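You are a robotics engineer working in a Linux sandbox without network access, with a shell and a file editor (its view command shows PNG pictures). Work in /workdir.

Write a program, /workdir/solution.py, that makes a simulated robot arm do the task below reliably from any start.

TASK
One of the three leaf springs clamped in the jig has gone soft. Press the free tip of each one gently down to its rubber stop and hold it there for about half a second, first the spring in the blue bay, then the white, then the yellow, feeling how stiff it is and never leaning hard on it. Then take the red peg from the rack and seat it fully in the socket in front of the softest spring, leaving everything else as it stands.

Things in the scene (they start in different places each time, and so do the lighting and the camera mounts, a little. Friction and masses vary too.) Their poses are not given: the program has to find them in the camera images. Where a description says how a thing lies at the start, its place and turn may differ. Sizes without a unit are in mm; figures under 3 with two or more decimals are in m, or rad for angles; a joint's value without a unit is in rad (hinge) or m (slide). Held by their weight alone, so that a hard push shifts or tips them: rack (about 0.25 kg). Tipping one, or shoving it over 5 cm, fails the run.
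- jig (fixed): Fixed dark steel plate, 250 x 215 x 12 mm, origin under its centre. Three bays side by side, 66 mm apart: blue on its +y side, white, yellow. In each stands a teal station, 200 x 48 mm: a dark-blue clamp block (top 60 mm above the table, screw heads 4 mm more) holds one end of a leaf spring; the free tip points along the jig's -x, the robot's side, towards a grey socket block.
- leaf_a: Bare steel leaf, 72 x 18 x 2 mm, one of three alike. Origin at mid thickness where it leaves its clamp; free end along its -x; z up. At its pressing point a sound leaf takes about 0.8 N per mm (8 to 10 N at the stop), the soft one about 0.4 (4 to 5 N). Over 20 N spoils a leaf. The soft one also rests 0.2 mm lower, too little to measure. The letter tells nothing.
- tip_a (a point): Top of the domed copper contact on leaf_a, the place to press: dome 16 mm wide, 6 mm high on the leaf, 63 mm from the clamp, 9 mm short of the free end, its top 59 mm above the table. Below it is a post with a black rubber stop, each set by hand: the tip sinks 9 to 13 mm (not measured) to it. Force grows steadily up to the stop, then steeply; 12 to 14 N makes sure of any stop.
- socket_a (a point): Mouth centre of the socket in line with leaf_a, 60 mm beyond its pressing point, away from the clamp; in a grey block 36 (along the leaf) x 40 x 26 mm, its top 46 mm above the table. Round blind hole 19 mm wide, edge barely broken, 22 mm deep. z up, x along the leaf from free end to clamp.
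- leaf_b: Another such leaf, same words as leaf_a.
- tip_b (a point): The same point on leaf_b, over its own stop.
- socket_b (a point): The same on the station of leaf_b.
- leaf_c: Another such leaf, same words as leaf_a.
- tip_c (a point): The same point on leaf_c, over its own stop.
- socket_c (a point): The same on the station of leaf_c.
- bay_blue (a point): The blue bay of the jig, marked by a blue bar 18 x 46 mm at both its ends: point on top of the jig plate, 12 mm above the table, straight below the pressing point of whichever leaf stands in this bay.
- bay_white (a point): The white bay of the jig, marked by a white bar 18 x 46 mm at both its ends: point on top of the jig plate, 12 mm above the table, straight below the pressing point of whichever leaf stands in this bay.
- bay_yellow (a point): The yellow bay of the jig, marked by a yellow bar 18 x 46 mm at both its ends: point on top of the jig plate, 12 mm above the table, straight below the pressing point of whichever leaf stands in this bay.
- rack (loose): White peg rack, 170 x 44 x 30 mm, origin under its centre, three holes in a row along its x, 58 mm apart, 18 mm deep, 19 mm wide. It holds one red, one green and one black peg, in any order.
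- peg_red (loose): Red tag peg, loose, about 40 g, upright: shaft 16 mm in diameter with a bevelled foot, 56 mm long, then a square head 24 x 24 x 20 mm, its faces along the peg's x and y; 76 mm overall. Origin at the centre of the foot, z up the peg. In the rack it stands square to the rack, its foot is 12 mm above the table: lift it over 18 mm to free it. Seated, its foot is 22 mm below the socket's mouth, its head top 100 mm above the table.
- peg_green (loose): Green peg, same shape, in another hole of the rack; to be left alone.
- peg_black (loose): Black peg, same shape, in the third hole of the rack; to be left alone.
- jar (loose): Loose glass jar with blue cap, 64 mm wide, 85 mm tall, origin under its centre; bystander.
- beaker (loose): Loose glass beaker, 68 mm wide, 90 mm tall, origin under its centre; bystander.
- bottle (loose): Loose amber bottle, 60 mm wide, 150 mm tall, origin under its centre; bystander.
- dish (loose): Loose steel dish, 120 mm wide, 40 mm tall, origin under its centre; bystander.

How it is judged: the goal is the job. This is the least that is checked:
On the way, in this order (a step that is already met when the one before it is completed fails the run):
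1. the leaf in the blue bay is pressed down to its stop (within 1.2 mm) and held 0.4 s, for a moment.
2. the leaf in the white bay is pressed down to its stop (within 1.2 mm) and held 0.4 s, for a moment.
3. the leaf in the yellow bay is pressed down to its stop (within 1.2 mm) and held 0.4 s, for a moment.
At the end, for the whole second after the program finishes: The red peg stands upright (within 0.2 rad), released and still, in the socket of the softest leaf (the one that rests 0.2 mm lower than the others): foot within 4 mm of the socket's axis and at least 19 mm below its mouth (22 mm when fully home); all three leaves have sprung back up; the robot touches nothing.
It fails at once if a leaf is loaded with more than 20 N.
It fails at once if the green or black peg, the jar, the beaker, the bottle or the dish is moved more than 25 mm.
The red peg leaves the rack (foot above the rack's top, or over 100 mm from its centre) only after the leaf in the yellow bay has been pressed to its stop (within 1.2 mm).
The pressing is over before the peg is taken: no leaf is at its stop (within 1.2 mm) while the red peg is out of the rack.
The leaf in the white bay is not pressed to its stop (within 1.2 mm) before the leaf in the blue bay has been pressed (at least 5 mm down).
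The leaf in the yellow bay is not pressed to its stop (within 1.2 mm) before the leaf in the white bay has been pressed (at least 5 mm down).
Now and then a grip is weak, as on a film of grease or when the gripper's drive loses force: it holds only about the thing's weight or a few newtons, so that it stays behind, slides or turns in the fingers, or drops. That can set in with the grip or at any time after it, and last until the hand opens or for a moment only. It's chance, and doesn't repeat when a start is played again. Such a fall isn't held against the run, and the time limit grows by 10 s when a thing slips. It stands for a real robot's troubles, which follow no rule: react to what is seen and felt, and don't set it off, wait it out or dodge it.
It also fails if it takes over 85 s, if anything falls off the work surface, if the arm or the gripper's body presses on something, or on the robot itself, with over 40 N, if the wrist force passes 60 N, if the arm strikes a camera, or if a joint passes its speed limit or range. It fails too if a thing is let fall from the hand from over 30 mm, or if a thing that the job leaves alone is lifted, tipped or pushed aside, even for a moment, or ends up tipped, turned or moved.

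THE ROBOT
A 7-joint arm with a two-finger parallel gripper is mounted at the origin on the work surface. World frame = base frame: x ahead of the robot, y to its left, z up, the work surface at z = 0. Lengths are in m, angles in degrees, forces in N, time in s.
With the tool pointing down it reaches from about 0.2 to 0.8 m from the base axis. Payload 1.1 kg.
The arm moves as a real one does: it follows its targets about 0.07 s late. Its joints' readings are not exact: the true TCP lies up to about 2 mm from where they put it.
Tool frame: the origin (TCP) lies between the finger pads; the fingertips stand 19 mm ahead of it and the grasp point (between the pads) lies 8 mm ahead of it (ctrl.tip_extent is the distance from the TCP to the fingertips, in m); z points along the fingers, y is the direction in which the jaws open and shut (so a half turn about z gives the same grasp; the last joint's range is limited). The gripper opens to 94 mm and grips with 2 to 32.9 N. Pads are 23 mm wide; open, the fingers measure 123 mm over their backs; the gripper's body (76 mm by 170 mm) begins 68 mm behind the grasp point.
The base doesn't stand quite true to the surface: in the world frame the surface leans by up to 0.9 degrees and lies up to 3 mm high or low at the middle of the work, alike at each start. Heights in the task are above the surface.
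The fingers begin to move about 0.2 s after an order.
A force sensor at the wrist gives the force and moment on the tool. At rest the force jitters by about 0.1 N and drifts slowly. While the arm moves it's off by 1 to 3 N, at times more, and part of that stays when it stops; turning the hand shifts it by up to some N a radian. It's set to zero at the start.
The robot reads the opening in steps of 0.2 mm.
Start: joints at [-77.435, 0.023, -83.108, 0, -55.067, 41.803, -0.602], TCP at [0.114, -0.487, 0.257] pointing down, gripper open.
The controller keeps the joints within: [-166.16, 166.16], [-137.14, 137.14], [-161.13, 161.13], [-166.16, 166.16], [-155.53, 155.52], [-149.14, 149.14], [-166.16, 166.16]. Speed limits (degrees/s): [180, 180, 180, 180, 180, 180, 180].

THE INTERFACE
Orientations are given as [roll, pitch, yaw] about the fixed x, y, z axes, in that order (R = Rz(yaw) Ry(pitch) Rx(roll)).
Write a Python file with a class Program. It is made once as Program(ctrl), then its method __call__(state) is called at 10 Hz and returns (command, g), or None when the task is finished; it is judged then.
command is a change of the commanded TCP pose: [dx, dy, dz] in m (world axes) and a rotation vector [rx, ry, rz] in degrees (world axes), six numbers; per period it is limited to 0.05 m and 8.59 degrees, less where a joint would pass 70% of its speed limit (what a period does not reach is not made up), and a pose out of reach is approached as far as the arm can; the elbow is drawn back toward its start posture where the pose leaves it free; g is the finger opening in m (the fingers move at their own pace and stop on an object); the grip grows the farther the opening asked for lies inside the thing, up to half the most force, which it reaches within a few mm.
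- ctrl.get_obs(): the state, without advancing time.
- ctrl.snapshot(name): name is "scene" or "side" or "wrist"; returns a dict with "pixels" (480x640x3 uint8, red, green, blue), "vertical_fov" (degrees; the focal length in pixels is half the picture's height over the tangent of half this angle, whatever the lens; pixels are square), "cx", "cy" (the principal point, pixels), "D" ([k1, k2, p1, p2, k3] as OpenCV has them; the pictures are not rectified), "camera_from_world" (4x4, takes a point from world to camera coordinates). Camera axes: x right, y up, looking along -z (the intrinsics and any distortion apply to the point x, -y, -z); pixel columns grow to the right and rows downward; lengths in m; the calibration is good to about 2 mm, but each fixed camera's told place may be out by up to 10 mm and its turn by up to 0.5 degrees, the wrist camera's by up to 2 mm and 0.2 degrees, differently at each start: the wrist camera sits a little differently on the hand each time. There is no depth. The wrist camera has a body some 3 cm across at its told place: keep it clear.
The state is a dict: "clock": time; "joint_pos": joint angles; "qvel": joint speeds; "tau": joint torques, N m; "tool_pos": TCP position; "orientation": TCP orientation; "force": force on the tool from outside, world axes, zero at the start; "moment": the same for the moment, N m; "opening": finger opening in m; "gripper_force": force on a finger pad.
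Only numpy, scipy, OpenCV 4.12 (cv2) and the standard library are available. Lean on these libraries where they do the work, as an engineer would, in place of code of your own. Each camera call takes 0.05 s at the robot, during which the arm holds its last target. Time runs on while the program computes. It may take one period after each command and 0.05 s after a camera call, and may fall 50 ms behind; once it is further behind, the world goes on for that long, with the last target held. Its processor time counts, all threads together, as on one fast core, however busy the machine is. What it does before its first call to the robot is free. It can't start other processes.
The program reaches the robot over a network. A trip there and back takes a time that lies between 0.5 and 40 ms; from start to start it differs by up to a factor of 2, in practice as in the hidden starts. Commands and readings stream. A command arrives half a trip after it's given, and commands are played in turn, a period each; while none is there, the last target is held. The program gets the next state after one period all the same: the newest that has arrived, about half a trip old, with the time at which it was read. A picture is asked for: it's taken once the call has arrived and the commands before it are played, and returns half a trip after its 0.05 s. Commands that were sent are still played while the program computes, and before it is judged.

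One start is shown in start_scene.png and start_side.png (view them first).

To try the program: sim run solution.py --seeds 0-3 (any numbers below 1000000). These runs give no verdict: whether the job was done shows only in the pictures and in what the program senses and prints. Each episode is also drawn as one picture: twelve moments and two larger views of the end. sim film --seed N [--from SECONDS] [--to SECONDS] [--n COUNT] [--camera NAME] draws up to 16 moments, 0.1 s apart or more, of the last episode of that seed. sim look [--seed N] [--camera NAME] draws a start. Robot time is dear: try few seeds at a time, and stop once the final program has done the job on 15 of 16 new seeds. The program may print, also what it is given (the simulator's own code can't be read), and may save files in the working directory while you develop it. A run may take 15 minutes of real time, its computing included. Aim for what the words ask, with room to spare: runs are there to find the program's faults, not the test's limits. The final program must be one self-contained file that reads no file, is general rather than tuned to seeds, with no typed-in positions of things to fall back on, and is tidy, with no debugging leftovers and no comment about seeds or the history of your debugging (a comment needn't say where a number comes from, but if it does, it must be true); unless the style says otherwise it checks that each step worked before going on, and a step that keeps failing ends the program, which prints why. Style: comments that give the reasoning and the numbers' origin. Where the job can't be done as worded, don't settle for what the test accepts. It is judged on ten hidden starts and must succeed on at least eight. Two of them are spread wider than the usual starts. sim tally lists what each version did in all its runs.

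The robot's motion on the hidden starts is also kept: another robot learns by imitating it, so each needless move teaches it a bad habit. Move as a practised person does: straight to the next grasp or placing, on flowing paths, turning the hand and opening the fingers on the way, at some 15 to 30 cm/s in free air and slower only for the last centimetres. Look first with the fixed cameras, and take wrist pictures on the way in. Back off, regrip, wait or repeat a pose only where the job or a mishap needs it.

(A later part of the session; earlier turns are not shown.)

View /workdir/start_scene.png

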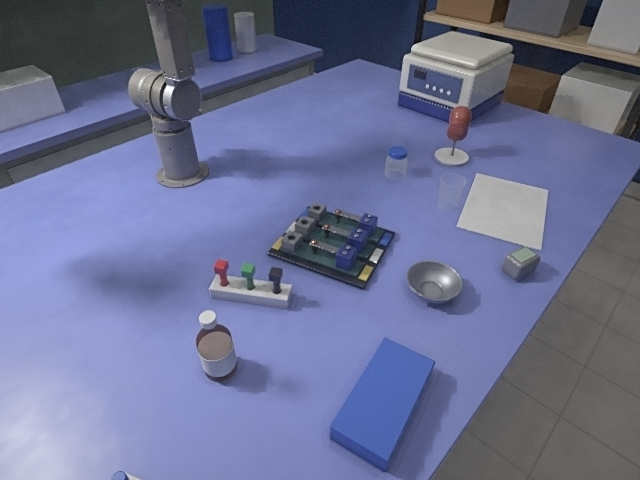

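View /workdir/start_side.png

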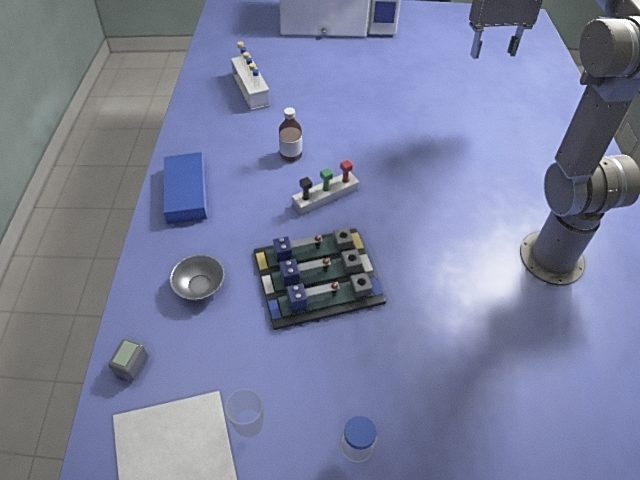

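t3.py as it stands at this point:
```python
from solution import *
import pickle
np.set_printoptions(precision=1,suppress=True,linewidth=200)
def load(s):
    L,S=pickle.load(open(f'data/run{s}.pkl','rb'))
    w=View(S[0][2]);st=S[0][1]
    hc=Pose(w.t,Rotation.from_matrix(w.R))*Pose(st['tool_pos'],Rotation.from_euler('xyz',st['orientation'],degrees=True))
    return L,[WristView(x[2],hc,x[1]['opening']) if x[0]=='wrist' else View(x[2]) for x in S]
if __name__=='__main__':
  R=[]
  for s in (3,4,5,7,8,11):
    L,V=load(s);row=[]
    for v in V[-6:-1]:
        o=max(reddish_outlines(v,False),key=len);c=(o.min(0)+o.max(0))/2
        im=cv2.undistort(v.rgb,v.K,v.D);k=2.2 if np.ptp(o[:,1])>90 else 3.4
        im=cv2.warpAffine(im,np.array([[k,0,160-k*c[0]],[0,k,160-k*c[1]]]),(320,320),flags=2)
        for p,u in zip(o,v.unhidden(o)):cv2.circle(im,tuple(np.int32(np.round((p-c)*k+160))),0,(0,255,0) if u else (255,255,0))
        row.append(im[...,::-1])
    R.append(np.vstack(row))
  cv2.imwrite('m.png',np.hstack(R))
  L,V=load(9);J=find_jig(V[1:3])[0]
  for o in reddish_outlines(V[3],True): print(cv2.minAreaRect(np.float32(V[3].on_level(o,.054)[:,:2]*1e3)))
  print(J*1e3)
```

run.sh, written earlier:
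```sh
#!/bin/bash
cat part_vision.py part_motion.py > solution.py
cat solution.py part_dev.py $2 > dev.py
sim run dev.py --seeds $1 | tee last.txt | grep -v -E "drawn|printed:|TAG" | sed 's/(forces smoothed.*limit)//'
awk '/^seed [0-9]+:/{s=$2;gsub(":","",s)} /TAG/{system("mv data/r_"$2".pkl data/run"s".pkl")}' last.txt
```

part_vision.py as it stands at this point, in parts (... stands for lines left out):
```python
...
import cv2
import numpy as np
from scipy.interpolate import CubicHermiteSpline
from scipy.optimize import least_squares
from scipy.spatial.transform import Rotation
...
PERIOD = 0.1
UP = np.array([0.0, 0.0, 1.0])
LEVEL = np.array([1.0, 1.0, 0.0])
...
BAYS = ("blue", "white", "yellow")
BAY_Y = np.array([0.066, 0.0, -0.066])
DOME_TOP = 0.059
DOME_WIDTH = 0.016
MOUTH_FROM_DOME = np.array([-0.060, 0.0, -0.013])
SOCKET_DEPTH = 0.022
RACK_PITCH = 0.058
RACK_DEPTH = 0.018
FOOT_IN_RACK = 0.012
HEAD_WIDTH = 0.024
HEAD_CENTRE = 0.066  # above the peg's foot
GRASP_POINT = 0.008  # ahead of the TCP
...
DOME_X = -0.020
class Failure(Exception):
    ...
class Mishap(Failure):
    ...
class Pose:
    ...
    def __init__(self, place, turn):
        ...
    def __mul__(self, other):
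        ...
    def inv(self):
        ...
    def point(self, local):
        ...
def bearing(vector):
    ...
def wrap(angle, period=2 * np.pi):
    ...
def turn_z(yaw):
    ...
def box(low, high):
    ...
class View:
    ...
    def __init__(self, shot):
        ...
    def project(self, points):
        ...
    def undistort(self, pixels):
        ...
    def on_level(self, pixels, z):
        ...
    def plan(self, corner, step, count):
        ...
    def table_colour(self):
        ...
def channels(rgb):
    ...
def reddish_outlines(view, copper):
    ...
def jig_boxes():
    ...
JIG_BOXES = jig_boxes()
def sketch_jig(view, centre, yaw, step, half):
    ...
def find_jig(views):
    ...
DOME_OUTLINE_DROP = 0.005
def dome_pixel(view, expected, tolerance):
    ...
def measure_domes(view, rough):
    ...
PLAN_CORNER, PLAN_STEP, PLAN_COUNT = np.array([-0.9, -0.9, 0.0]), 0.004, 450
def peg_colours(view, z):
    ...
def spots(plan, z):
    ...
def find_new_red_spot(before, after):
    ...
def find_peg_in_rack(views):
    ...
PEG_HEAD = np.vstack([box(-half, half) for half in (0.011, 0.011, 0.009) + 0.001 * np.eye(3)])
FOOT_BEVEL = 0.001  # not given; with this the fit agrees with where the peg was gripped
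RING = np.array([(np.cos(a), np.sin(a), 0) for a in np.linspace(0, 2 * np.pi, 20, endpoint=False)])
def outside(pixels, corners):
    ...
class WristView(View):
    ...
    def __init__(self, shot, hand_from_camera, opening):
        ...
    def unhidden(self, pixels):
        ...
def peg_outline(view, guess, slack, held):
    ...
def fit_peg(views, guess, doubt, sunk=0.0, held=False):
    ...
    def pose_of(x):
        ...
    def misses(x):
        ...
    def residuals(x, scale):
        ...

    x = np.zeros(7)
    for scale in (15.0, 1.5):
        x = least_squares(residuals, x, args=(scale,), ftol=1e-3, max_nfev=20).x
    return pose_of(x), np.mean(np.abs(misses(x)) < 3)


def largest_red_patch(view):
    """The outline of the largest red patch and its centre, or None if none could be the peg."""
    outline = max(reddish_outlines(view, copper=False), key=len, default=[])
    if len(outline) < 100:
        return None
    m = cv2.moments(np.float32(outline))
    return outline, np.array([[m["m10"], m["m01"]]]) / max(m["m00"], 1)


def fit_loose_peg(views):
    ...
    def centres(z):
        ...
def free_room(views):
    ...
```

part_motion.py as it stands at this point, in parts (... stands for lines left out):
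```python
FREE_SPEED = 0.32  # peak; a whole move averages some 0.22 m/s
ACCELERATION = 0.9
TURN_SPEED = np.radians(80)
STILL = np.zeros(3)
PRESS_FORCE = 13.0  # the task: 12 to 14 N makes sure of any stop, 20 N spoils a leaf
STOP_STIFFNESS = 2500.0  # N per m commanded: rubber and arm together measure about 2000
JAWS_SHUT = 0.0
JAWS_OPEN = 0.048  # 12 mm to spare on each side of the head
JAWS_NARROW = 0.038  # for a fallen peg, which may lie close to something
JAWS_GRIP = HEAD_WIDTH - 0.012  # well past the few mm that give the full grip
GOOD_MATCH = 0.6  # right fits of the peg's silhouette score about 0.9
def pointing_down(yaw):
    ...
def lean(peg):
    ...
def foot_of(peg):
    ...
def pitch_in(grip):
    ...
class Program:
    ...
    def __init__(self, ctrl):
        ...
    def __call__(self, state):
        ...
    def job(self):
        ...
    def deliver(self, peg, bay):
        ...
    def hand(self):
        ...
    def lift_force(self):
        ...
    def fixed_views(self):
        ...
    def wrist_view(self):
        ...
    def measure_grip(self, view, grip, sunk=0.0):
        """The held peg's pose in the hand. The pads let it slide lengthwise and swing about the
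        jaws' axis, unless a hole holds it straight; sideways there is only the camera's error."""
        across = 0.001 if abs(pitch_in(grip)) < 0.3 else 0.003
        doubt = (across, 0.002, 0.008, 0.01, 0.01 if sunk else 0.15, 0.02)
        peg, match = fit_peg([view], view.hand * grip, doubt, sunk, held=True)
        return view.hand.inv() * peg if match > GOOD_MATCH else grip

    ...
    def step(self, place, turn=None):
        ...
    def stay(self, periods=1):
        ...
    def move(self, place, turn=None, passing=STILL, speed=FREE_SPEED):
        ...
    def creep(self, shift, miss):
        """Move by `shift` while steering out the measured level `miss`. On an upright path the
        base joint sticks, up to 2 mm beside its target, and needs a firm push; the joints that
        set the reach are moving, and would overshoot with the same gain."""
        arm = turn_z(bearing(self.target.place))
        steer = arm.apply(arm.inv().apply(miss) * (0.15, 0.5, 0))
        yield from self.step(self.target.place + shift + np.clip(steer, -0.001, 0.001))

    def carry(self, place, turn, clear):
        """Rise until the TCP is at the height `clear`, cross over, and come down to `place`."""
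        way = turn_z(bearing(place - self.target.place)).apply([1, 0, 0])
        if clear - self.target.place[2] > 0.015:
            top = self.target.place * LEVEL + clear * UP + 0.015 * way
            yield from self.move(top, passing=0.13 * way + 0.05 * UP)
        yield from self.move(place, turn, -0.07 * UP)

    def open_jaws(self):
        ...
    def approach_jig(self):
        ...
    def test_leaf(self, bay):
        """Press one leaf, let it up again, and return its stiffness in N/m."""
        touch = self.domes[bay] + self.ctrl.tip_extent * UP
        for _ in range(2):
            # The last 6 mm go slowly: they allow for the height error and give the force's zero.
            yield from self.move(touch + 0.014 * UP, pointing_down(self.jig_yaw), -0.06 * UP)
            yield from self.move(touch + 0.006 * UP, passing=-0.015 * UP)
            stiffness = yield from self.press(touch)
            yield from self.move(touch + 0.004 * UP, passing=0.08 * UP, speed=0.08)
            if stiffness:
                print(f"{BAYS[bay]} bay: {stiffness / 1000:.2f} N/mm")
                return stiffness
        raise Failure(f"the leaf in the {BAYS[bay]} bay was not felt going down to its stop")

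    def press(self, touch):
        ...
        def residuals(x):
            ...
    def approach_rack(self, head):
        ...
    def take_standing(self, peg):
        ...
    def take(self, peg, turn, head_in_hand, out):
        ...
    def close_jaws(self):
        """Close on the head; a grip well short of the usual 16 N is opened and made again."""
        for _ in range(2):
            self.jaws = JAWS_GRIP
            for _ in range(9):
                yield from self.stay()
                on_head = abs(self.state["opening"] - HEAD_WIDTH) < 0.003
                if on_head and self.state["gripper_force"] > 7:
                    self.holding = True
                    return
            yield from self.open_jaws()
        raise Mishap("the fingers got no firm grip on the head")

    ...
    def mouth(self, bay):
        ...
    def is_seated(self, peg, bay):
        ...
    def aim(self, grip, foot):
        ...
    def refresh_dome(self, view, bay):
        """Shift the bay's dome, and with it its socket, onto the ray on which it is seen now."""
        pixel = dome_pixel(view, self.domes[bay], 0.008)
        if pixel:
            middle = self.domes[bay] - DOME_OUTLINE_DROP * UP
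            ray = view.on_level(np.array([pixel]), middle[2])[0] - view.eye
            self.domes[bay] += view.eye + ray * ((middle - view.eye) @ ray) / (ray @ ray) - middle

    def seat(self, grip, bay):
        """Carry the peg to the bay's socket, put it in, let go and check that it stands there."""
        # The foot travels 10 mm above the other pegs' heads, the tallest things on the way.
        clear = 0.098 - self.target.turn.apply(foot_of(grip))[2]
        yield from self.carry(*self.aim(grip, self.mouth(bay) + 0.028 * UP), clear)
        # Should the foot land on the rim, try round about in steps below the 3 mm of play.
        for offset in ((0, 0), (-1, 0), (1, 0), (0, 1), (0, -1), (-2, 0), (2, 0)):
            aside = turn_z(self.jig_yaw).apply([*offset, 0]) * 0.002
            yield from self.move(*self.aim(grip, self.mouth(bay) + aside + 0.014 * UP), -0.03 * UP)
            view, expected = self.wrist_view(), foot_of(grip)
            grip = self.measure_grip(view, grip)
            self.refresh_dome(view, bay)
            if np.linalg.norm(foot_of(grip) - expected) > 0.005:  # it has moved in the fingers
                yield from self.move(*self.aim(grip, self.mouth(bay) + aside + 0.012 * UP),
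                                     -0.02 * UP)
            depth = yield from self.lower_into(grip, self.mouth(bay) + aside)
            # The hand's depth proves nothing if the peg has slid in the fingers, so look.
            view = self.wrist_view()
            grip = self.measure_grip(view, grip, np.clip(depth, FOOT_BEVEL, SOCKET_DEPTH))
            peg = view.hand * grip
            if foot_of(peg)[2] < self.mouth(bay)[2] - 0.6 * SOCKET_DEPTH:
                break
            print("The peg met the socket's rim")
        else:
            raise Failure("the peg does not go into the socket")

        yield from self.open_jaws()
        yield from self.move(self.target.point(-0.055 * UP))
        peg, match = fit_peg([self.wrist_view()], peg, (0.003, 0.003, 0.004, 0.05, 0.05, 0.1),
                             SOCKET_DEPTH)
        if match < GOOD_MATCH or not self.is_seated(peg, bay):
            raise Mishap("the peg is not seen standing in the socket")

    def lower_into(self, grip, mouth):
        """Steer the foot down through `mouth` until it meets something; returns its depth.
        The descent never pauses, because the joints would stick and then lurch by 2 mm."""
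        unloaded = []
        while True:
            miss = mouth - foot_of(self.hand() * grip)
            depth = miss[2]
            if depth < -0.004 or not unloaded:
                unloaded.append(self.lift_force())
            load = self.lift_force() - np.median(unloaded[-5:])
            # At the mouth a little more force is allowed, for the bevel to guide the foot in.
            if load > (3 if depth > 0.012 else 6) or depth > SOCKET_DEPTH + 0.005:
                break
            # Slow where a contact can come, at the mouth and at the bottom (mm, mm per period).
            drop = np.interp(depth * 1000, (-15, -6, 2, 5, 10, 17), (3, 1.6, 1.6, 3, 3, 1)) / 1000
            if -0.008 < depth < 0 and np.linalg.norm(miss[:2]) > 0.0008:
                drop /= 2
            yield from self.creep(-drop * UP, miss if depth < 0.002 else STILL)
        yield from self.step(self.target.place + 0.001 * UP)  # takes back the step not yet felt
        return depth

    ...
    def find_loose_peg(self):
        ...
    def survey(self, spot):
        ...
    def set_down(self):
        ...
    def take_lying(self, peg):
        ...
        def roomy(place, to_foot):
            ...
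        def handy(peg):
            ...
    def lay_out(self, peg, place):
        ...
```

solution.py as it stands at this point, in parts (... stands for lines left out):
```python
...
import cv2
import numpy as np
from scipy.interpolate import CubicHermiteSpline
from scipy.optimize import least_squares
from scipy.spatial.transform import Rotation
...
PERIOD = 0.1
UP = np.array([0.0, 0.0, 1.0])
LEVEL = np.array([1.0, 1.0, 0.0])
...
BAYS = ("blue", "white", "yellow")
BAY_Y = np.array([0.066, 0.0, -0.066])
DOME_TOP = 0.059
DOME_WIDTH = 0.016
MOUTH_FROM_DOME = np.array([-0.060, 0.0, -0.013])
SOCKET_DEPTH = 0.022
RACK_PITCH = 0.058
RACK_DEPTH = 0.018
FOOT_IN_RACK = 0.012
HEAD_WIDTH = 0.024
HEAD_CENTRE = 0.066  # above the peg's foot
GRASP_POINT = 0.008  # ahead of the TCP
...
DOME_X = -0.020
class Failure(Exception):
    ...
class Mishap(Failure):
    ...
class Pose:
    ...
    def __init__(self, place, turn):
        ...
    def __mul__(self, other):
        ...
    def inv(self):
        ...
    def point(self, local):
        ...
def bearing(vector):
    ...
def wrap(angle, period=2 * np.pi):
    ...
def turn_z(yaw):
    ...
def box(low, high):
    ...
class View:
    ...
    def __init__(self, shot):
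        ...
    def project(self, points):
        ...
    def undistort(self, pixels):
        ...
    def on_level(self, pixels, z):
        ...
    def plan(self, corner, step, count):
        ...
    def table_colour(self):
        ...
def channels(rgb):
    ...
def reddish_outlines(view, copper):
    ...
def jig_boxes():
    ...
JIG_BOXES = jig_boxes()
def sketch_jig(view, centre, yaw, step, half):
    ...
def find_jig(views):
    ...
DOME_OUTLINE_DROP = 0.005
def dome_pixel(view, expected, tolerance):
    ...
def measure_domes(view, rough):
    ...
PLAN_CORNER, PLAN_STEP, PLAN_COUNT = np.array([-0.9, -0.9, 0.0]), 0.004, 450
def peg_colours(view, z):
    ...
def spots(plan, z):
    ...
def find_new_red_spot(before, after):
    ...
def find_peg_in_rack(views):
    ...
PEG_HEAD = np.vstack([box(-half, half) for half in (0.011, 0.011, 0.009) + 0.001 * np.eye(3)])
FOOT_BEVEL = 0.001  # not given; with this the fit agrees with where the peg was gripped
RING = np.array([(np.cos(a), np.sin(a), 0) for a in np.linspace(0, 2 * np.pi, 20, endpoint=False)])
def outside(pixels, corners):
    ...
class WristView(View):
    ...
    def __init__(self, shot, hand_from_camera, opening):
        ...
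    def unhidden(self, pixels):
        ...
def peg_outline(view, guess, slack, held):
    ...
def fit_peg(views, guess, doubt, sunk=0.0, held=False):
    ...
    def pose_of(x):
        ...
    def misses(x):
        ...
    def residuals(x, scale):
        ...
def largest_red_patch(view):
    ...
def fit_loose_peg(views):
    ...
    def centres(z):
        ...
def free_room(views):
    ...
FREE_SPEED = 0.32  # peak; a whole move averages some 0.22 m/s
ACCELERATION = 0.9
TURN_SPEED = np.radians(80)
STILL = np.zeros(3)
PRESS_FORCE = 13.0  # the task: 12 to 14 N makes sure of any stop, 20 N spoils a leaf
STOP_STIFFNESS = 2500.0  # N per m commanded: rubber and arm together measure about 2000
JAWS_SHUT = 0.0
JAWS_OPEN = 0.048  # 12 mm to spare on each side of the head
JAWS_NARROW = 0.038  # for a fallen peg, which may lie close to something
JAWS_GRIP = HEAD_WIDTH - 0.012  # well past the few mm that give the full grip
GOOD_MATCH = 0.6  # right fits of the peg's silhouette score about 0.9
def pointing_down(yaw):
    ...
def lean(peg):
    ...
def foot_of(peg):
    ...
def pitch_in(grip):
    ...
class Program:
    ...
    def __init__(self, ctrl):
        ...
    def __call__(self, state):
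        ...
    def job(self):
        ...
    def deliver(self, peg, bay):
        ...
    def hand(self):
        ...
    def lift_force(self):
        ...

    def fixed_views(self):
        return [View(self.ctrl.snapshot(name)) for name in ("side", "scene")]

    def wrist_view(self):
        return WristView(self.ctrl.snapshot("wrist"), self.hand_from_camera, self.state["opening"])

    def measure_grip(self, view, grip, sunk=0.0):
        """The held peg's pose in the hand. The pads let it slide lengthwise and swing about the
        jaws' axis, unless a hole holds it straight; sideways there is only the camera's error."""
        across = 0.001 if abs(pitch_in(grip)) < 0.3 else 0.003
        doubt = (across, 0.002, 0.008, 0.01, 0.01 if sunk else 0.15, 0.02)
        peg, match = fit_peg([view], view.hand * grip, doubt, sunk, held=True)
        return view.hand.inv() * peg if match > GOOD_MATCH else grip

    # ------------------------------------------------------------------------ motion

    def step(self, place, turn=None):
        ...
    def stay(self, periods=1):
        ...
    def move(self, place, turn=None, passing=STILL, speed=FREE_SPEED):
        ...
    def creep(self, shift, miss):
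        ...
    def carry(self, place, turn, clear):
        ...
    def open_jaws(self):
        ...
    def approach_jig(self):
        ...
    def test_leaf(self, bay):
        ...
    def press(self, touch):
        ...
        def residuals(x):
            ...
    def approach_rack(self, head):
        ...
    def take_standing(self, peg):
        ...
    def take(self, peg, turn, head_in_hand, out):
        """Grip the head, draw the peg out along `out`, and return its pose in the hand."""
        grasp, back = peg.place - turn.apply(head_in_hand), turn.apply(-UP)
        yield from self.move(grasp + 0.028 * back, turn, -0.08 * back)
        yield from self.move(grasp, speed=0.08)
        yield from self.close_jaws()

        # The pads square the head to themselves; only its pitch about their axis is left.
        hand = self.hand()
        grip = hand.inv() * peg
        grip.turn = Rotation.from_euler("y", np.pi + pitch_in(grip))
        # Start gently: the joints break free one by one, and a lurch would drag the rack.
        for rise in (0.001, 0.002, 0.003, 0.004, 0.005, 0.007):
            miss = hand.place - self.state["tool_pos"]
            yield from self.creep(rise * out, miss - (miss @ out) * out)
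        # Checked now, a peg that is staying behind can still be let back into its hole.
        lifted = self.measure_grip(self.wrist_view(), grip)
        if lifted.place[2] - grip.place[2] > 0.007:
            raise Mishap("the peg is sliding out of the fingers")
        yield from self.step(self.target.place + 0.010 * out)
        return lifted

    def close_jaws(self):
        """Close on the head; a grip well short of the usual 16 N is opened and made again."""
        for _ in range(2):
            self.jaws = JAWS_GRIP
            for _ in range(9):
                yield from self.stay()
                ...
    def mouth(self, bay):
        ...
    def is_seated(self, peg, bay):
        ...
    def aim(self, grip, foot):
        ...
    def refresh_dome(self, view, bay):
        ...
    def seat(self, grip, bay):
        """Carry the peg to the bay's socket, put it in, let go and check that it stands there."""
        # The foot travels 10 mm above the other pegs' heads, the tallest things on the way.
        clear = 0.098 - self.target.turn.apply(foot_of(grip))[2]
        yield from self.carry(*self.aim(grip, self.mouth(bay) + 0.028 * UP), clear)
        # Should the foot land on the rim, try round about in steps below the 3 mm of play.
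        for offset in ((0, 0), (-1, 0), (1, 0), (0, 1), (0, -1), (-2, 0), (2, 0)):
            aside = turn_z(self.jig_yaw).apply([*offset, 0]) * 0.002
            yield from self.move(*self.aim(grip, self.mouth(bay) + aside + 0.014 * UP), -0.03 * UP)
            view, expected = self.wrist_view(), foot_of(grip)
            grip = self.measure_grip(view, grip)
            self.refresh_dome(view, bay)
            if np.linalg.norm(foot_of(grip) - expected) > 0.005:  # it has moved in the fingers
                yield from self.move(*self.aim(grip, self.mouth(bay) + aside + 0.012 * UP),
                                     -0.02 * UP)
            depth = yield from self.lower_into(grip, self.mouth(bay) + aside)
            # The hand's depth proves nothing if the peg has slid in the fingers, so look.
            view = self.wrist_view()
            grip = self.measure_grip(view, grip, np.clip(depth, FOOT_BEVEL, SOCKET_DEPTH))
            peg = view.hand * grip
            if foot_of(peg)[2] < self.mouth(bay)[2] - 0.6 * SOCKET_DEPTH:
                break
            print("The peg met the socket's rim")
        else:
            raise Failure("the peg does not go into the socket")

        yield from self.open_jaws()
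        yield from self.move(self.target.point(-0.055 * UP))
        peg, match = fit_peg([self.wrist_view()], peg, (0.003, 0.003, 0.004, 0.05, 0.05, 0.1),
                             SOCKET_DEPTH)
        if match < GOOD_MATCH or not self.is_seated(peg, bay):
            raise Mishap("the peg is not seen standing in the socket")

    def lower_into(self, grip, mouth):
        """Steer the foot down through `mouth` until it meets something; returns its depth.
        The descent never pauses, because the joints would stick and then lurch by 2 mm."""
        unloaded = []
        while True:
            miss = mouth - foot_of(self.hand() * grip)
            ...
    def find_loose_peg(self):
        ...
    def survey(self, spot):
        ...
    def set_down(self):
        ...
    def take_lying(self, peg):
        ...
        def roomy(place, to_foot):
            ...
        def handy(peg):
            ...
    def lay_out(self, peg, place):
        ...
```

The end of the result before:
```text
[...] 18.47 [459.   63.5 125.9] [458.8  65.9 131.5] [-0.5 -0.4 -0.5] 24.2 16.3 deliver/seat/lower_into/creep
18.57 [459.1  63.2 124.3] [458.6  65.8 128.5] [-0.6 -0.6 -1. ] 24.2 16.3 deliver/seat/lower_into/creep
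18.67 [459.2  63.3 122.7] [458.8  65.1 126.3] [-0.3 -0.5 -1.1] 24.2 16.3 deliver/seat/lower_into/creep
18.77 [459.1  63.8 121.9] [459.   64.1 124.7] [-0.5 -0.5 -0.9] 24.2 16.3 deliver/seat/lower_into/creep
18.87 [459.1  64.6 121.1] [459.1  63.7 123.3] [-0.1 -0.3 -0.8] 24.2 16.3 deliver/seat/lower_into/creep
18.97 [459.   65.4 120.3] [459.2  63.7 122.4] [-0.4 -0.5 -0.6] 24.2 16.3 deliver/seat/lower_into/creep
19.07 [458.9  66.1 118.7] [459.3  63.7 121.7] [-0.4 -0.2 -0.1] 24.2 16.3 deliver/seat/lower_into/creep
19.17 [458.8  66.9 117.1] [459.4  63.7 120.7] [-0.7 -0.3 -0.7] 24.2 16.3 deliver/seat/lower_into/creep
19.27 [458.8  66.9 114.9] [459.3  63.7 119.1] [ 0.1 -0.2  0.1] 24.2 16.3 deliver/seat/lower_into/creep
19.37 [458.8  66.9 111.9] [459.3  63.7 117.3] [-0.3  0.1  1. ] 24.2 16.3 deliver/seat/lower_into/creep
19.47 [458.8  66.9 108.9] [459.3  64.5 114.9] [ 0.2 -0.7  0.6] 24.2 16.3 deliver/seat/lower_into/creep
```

```bash
cd /workdir; cat > ed.py <<'E'
class F:
    def __init__(s,n): s.n=n
    def __enter__(s): s.s=open(s.n).read(); return s
    def __exit__(s,t,*a):
        if t is None: open(s.n,'w').write(s.s)
    def rep(s,a,b):
        assert s.s.count(a)==1,(s.s.count(a),a)
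        s.s=s.s.replace(a,b)
    def between(s,a,b,new):
        i=s.s.index(a);j=s.s.index(b,i) if b else len(s.s)
        s.s=s.s[:i]+new+s.s[j:]
E
python3 - <<'E'
from ed import F
with F('part_vision.py') as f:
    f.rep("def largest_red_patch",'''def head_across_jaws(view, grip):
    """The held head's y in the hand as the wrist camera has it (truly it is 0). The near pad's
    edge, 11.5 mm from its middle, stands crisply against the head; the shiny shaft does not."""
    head = view.project(view.hand.point(grip.place))
    pixels = np.vstack([np.empty((0, 2)), *reddish_outlines(view, copper=False)])
    cols, rows = (pixels - head).T
    edge = pixels[(np.abs(rows) < 12) & (cols > -55) & (cols < -20)]
    if len(edge) < 12:
        return grip.place[1]
    into_hand = view.hand.inv()
    eye = into_hand.point(view.eye)
    rays = into_hand.point(view.on_level(edge - (1, 0), 0)) - eye  # the outline is 1 pixel inside
    return np.median(eye[1] + rays[:, 1] * (-0.0115 - eye[0]) / rays[:, 0]) - HEAD_WIDTH / 2


def largest_red_patch''')
with F('part_motion.py') as f:
    f.rep("        doubt = (across, 0.002, 0.008, 0.01, 0.01 if sunk else 0.15, 0.02)\n","        doubt = (across, 0.0001, 0.008, 0.001, 0.01 if sunk else 0.15, 0.01)\n        grip = Pose((grip.place[0], head_across_jaws(view, grip), grip.place[2]), grip.turn)\n")
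    f.rep("if match > GOOD_MATCH else grip","if match > 0.4 else grip  # reflections eat into the shaft")
    f.rep("(0.15, 0.5, 0)","(0.15, 0.3, 0)")
    f.rep("    def carry(",'''    def short_of(self, place):
        """The unit vector from `place` back along the base's swing towards the hand. Stopping a
        little short lets the base joint finish without reversing, which it does only in a jump."""
        side = np.sign(wrap(bearing(self.target.place) - bearing(place)))
        return turn_z(bearing(place)).apply([0, side, 0])

    def carry(''')
    f.rep("        for _ in range(2):\n            # The last 6","        start = touch + 0.0015 * self.short_of(touch)\n        for _ in range(2):\n            # The last 6")
    f.rep("touch + 0.014","start + 0.014");f.rep("touch + 0.006","start + 0.006")
    f.rep("        yield from self.carry(*self.aim(grip, self.mouth(bay) + 0.028 * UP), clear)","        short = 0.0025 * self.short_of(self.mouth(bay))\n        yield from self.carry(*self.aim(grip, self.mouth(bay) + short + 0.028 * UP), clear)")
    f.rep("            yield from self.move(*self.aim(grip, self.mouth(bay) + aside + 0.014 * UP), -0.03 * UP)","            over = self.mouth(bay) + aside + short + 0.014 * UP\n            yield from self.move(*self.aim(grip, over), -0.03 * UP)")
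    f.between("                yield from self.move(*self.aim(grip, self.mouth(bay) + aside + 0.012","            depth = yield","                yield from self.move(*self.aim(grip, over), -0.02 * UP)\n")
    f.rep("def seat(self, grip, bay):","def seat(self, taken, bay):")
    f.rep("        # The foot travels 10","        grip = taken\n        # The foot travels 10")
    f.rep("grip = self.measure_grip(view, grip)","grip = self.measure_grip(view, taken)")
    f.rep("grip = self.measure_grip(view, grip, np.clip(depth, FOOT_BEVEL, SOCKET_DEPTH))","grip = self.measure_grip(view, grip, min(depth, SOCKET_DEPTH) * (depth > 0.004))")
    f.rep("        unloaded = []\n","        unloaded, patience = [], 2\n")
    f.between("            # At the mouth a little more","            # Slow where",'''            if load > 3.5 and depth < 0.008 and patience:  # let the bevel guide the foot in
                patience -= 1
                yield from self.stay()
                continue
            if load > 3.5 or depth > SOCKET_DEPTH + 0.005:
                break
''')
E
./run.sh 8; ./run.sh 12-16
```

```text
seed 8: ran (23.3 s, 0.11 s of it while the program computed)
  peaks : {'wrist_N': 14.09, 'joint_speed': 0.26}
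    blue bay: 0.87 N/mm
    white bay: 0.78 N/mm
    yellow bay: 0.38 N/mm
    The softest leaf is in the yellow bay
      fit [ 369.1 -275.6   77.8] d [-4.1  9.6 -0.4] [-0.1 -0.2  1. ] match 0.91 cpu 0.028
      fit [ 367.7 -274.    89.4] d [-0.6  0.  -3. ] [ 0.  -0.5 -0. ] match 0.62 cpu 0.019
      fit [441.7  45.3 133.6] d [-0.2 -0.  -0.2] [-0.  -0.2  0. ] match 1.00 cpu 0.012
      fit [440.5  47.4  88.4] d [0.9 0.  0.5] [ 0.  -0.8  0. ] match 1.00 cpu 0.016
      fit [440.4  46.2  88.8] d [-0.2 -1.2  0.4] [ 1.3 -0.6  0.9] match 1.00 cpu 0.012
    The red peg is seated in the yellow bay
1 run
seed 12: ran (26.42 s, 0.12 s of it while the program computed)
  peaks : {'wrist_N': 13.72, 'joint_speed': 0.38}
    blue bay: 0.74 N/mm
    white bay: 0.91 N/mm
    yellow bay: 0.34 N/mm
    The softest leaf is in the yellow bay
      fit [ 602.4 -147.    80.7] d [-3.6  1.   0.4] [-0.1 -0.2 -1.7] match 0.88 cpu 0.024
      fit [ 600.7 -148.3   93.8] d [ 0.2 -0.   0.2] [-0.  15.1 -0. ] match 0.90 cpu 0.016
      fit [489.7 120.1 132. ] d [-1.2  0.1 -6.8] [  0.  -15.9   0.3] match 1.00 cpu 0.012
      fit [489.3 121.8 105. ] d [1.  0.1 1.1] [ 0.  -1.3  0.1] match 1.00 cpu 0.015
    The peg met the socket's rim
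      fit [483.7 120.4 119.7] d [-0.7  0.  -4.4] [  0.  -15.7   0.2] match 1.00 cpu 0.016
      fit [488.1 121.3  89.4] d [1.8 0.  2.2] [ 0.  -1.2  0.1] match 0.93 cpu 0.016
      fit [488.1 121.4  90. ] d [-0.   0.   0.6] [ 0.2 -2.   2. ] match 1.00 cpu 0.020
    The red peg is seated in the yellow bay
seed 13: ran (25.59 s, 0.12 s of it while the program computed)
  peaks : {'wrist_N': 15.19, 'joint_speed': 0.27}
    blue bay: 0.83 N/mm
    white bay: 0.41 N/mm
    yellow bay: 0.77 N/mm
    The softest leaf is in the white bay
      fit [ 547.6 -255.8   81. ] d [7.2 2.2 0.9] [ 0.4 -0.1  0.3] match 0.96 cpu 0.027
      fit [ 544.1 -257.    91.4] d [-1.2  0.1 -2.5] [ 0.  -0.4  0.1] match 0.70 cpu 0.016
      fit [465.9 112.9 131.7] d [-1.4  0.1 -2.6] [ 0.  -0.7  0. ] match 1.00 cpu 0.016
      fit [467.7 115.  106.1] d [0.6 0.1 0.6] [ 0.  -0.9  0. ] match 1.00 cpu 0.016
    The peg met the socket's rim
      fit [461.4 113.3 119. ] d [-0.4  0.  -0.7] [ 0.  -0.5  0. ] match 1.00 cpu 0.013
      fit [465.5 115.3  90.3] d [1.6 0.  1.7] [ 0.  -1.1  0. ] match 0.56 cpu 0.019
      fit [466.2 115.7  92. ] d [0.7 0.5 1.7] [ 0.3 -1.9  1.9] match 1.00 cpu 0.020
    The red peg is seated in the white bay
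seed 14: ran (24.35 s, 0.1 s of it while the program computed)
  peaks : {'wrist_N': 14.35, 'joint_speed': 0.28}
    blue bay: 0.89 N/mm
    white bay: 0.84 N/mm
    yellow bay: 0.40 N/mm
    The softest leaf is in the yellow bay
      fit [ 433.1 -348.1   77.5] d [-1.7 -1.6 -1.4] [-0.1 -0.3  1.4] match 0.94 cpu 0.020
      fit [ 432.5 -348.2   90.9] d [ 0.1 -0.  -0.4] [-0.  -0.8  0. ] match 1.00 cpu 0.016
      fit [456.9  62.4 132. ] d [-0.7  0.  -1.2] [0.  0.4 0. ] match 1.00 cpu 0.012
      fit [459.1  64.5  89.7] d [1.  0.  1.2] [ 0.  -0.7  0. ] match 1.00 cpu 0.011
      fit [458.2  65.1  90.1] d [-0.7  0.8  0.4] [-0.9 -1.9  1.1] match 1.00 cpu 0.014
    The red peg is seated in the yellow bay
seed 15: ran (23.27 s, 0.12 s of it while the program computed)
  peaks : {'wrist_N': 14.33, 'joint_speed': 0.51}
    blue bay: 0.46 N/mm
    white bay: 0.75 N/mm
    yellow bay: 0.83 N/mm
    The softest leaf is in the blue bay
      fit [ 473.7 -160.5   78.3] d [ 2.  -3.9 -1.2] [-0.  -0.2  3.2] match 1.00 cpu 0.024
      fit [ 471.3 -159.8   90.1] d [-0.8  0.  -2.4] [ 0.  -0.3 -0. ] match 0.86 cpu 0.016
      fit [479.6 153.7 138.5] d [-0.1  0.   0.1] [ 0.  -0.2  0. ] match 1.00 cpu 0.013
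      fit [477.1 152.1  89.8] d [ 1.2 -0.   1.7] [-0.  -0.6  0.1] match 1.00 cpu 0.012
      fit [476.1 153.   90.9] d [-1.1  0.6  1.2] [-0.4 -2.2  0.7] match 1.00 cpu 0.022
    The red peg is seated in the blue bay
seed 16: ran (24.36 s, 0.12 s of it while the program computed)
  peaks : {'wrist_N': 14.28, 'joint_speed': 0.28}
    blue bay: 0.43 N/mm
    white bay: 0.78 N/mm
    yellow bay: 0.90 N/mm
    The softest leaf is in the blue bay
      fit [ 380.7 -188.5   78. ] d [-8.5  3.5 -2.2] [-0.2 -0.2  0.7] match 0.97 cpu 0.024
      fit [ 380.4 -188.9   90.2] d [ 1.2 -0.1 -2.6] [-0.  -2.1 -0. ] match 0.79 cpu 0.016
      fit [482.4 239.4 139.2] d [ 0.9 -0.1  2. ] [-0.  -0.4  0. ] match 1.00 cpu 0.016
      fit [478.6 242.2  93.4] d [1.8 0.  1.6] [ 0.  -1.   0.1] match 1.00 cpu 0.012
      fit [479.4 241.3  92.5] d [ 0.8 -0.8 -0.9] [-0.3  0.5  1.6] match 1.00 cpu 0.015
    The red peg is seated in the blue bay
5 run
```

```bash
cd /workdir; python3 - <<'E'
from ed import F
with F('part_motion.py') as f:
    f.between("    def measure_grip","        grip = Pose((grip",'''    def measure_grip(self, view, grip, sunk=0.0):
        """The held peg's pose in the hand. Its weight or a push can slide it lengthwise and swing
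        it about the jaws' axis, unless a hole holds it straight; a slanted peg slides in x too."""
        across = 0.0003 if abs(pitch_in(grip)) < 0.3 else 0.002
        doubt = (across, 0.0001, 0.005, 0.001, 0.005 if sunk else 0.1, 0.01)
''')
    f.rep("lifted = self.measure_grip(self.wrist_view(), grip)","lifted = self.measure_grip(self.wrist_view(), grip, 0.004)  # about what is still in")
    f.rep("        return lifted","        return grip")
E
cat part_vision.py part_motion.py > solution.py
cat > t6.py <<'E'
from t3 import *
import sys
R=[]
for s in map(int,sys.argv[1:]):
    L,V=load(s);J=find_jig(V[1:3])[0];D,yaw=measure_domes(V[3],J);r,y=find_peg_in_rack(V[1:3]);r[2]+=D[:,2].mean()-.059
    hand=lambda st:Pose(st['tool_pos'],Rotation.from_euler('xyz',st['orientation'],degrees=True))
    g=[l[0] for l in L if 'close_jaws' in l[3]][-1];c=[l[0] for l in L if l[3].endswith('lower_into')][-1]
    Lt=c['tool_pos'][2]-(D[:,2].mean()-.035)
    p,m=fit_peg(V[4:6],Pose(r,turn_z(y)),(.02,.02,.002,.005,.005,.15),.018)
    grip=hand(g).inv()*p;grip.turn=Rotation.from_euler('y',np.pi+pitch_in(grip))
    print(s,'L %.1f'%(Lt*1e3),'rack',foot_of(grip)*1e3,*[foot_of(Program.measure_grip(None,v,grip,k))*1e3 for v,k in((V[6],.004),(V[7],0),(V[-3],.022))],'| prior 12 off:',*[foot_of(Program.measure_grip(None,v,Pose(grip.place+d*UP,grip.turn),k))*1e3 for v,k,d in((V[6],.004,-.012),(V[7],0,-.012),(V[-3],.022,.012))])
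    row=[]
    for v in V[6:8]:
        im=cv2.resize(v.rgb[225:400,335:415,::-1],None,fx=2.4,fy=2.4,interpolation=2)
        for p in peg_outline(v,v.hand*grip,.002,True):cv2.circle(im,tuple(np.int32((p-[334.5,224.5])*2.4)),0,(0,255,0))
        row.append(im)
    R.append(np.vstack(row))
cv2.imwrite('m.png',np.hstack(R))
E
python3 t6.py 5 6 8 9 10 12 13 14 15 16
```

View /workdir/m.png

```text
5 L 75.2 rack [ 0.4  0.6 74.2] [-0.1 -0.9 76.3] [ 0.1 -1.  76.1] [-0.1 -1.  76.1] | prior 12 off: [-0.1 -0.9 76.2] [ 0. -1. 76.] [-0.1 -1.1 76.3]
6 L 74.1 rack [ 0.6  0.5 74.1] [-0.  -0.7 75.4] [ 0.4 -0.7 75.6] [ 0.  -0.7 75.9] | prior 12 off: [-0.1 -0.7 75.2] [ 0.4 -0.7 75.5] [ 0.1 -0.8 76. ]
8 L 74.8 rack [ 0.7  0.  74. ] [ 0.5  0.7 76.3] [ 0.4  0.7 75.9] [ 0.1  0.8 76.7] | prior 12 off: [ 0.4  0.8 76.1] [ 0.3  0.8 75.8] [ 0.1  0.7 76.9]
9 L 75.2 rack [ 0.6  0.2 74.1] [ 0.6 -1.3 75.2] [ 1.5 -1.1 75.7] [ 0.3 -1.  76. ] | prior 12 off: [ 0.5 -1.2 75.1] [ 1.4 -1.  75.6] [ 0.4 -1.1 76.1]
10 L 74.8 rack [ 0.3  0.6 74.1] [-0.4  1.1 76.4] [-0.6  1.1 75.9] [-0.   1.2 76.2] | prior 12 off: [-0.5  1.1 76.2] [-0.7  1.1 75.7] [ 0.1  1.4 76.4]
12 L 72.9 rack [ 0.4  1.3 74.1] [ 0.4 -0.5 75.6] [ 1.2 -0.2 75.8] [-0.3 -0.4 75.7] | prior 12 off: [ 0.3 -0.5 75.5] [ 1.1 -0.2 75.7] [-0.2 -0.6 75.9]
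13 L 73.9 rack [ 0.5  1.3 74.2] [-0.2  1.3 74.6] [-0.5  1.2 74.2] [ 0.1  1.3 74.9] | prior 12 off: [ 0.4 -1.  74.8] [ 0.7 -0.9 75.2] [ 0.2  1.3 75.1]
14 L 73.3 rack [ 0.1  0.6 74. ] [-0.6 -0.5 74.8] [ 0.1 -0.5 74.8] [-0.5 -0.5 75.1] | prior 12 off: [-0.7 -0.4 74.6] [-0.  -0.4 74.6] [-0.4 -0.6 75.3]
15 L 72.9 rack [ 0.1  0.6 74.1] [-0.2  1.3 75.5] [ 0.1  1.5 75. ] [-0.5  1.4 75. ] | prior 12 off: [-0.2  1.3 75.4] [-0.1  1.6 74.8] [-0.4  1.3 75.2]
16 L 74.1 rack [ 0.6  0.3 73.9] [-0.2 -0.  78.8] [-3.7 -0.  77.5] [ 0.2  0.1 78.6] | prior 12 off: [-0.2 -0.3 78.6] [-3.8 -0.1 77.3] [ 0.2  0.1 78.8]
```

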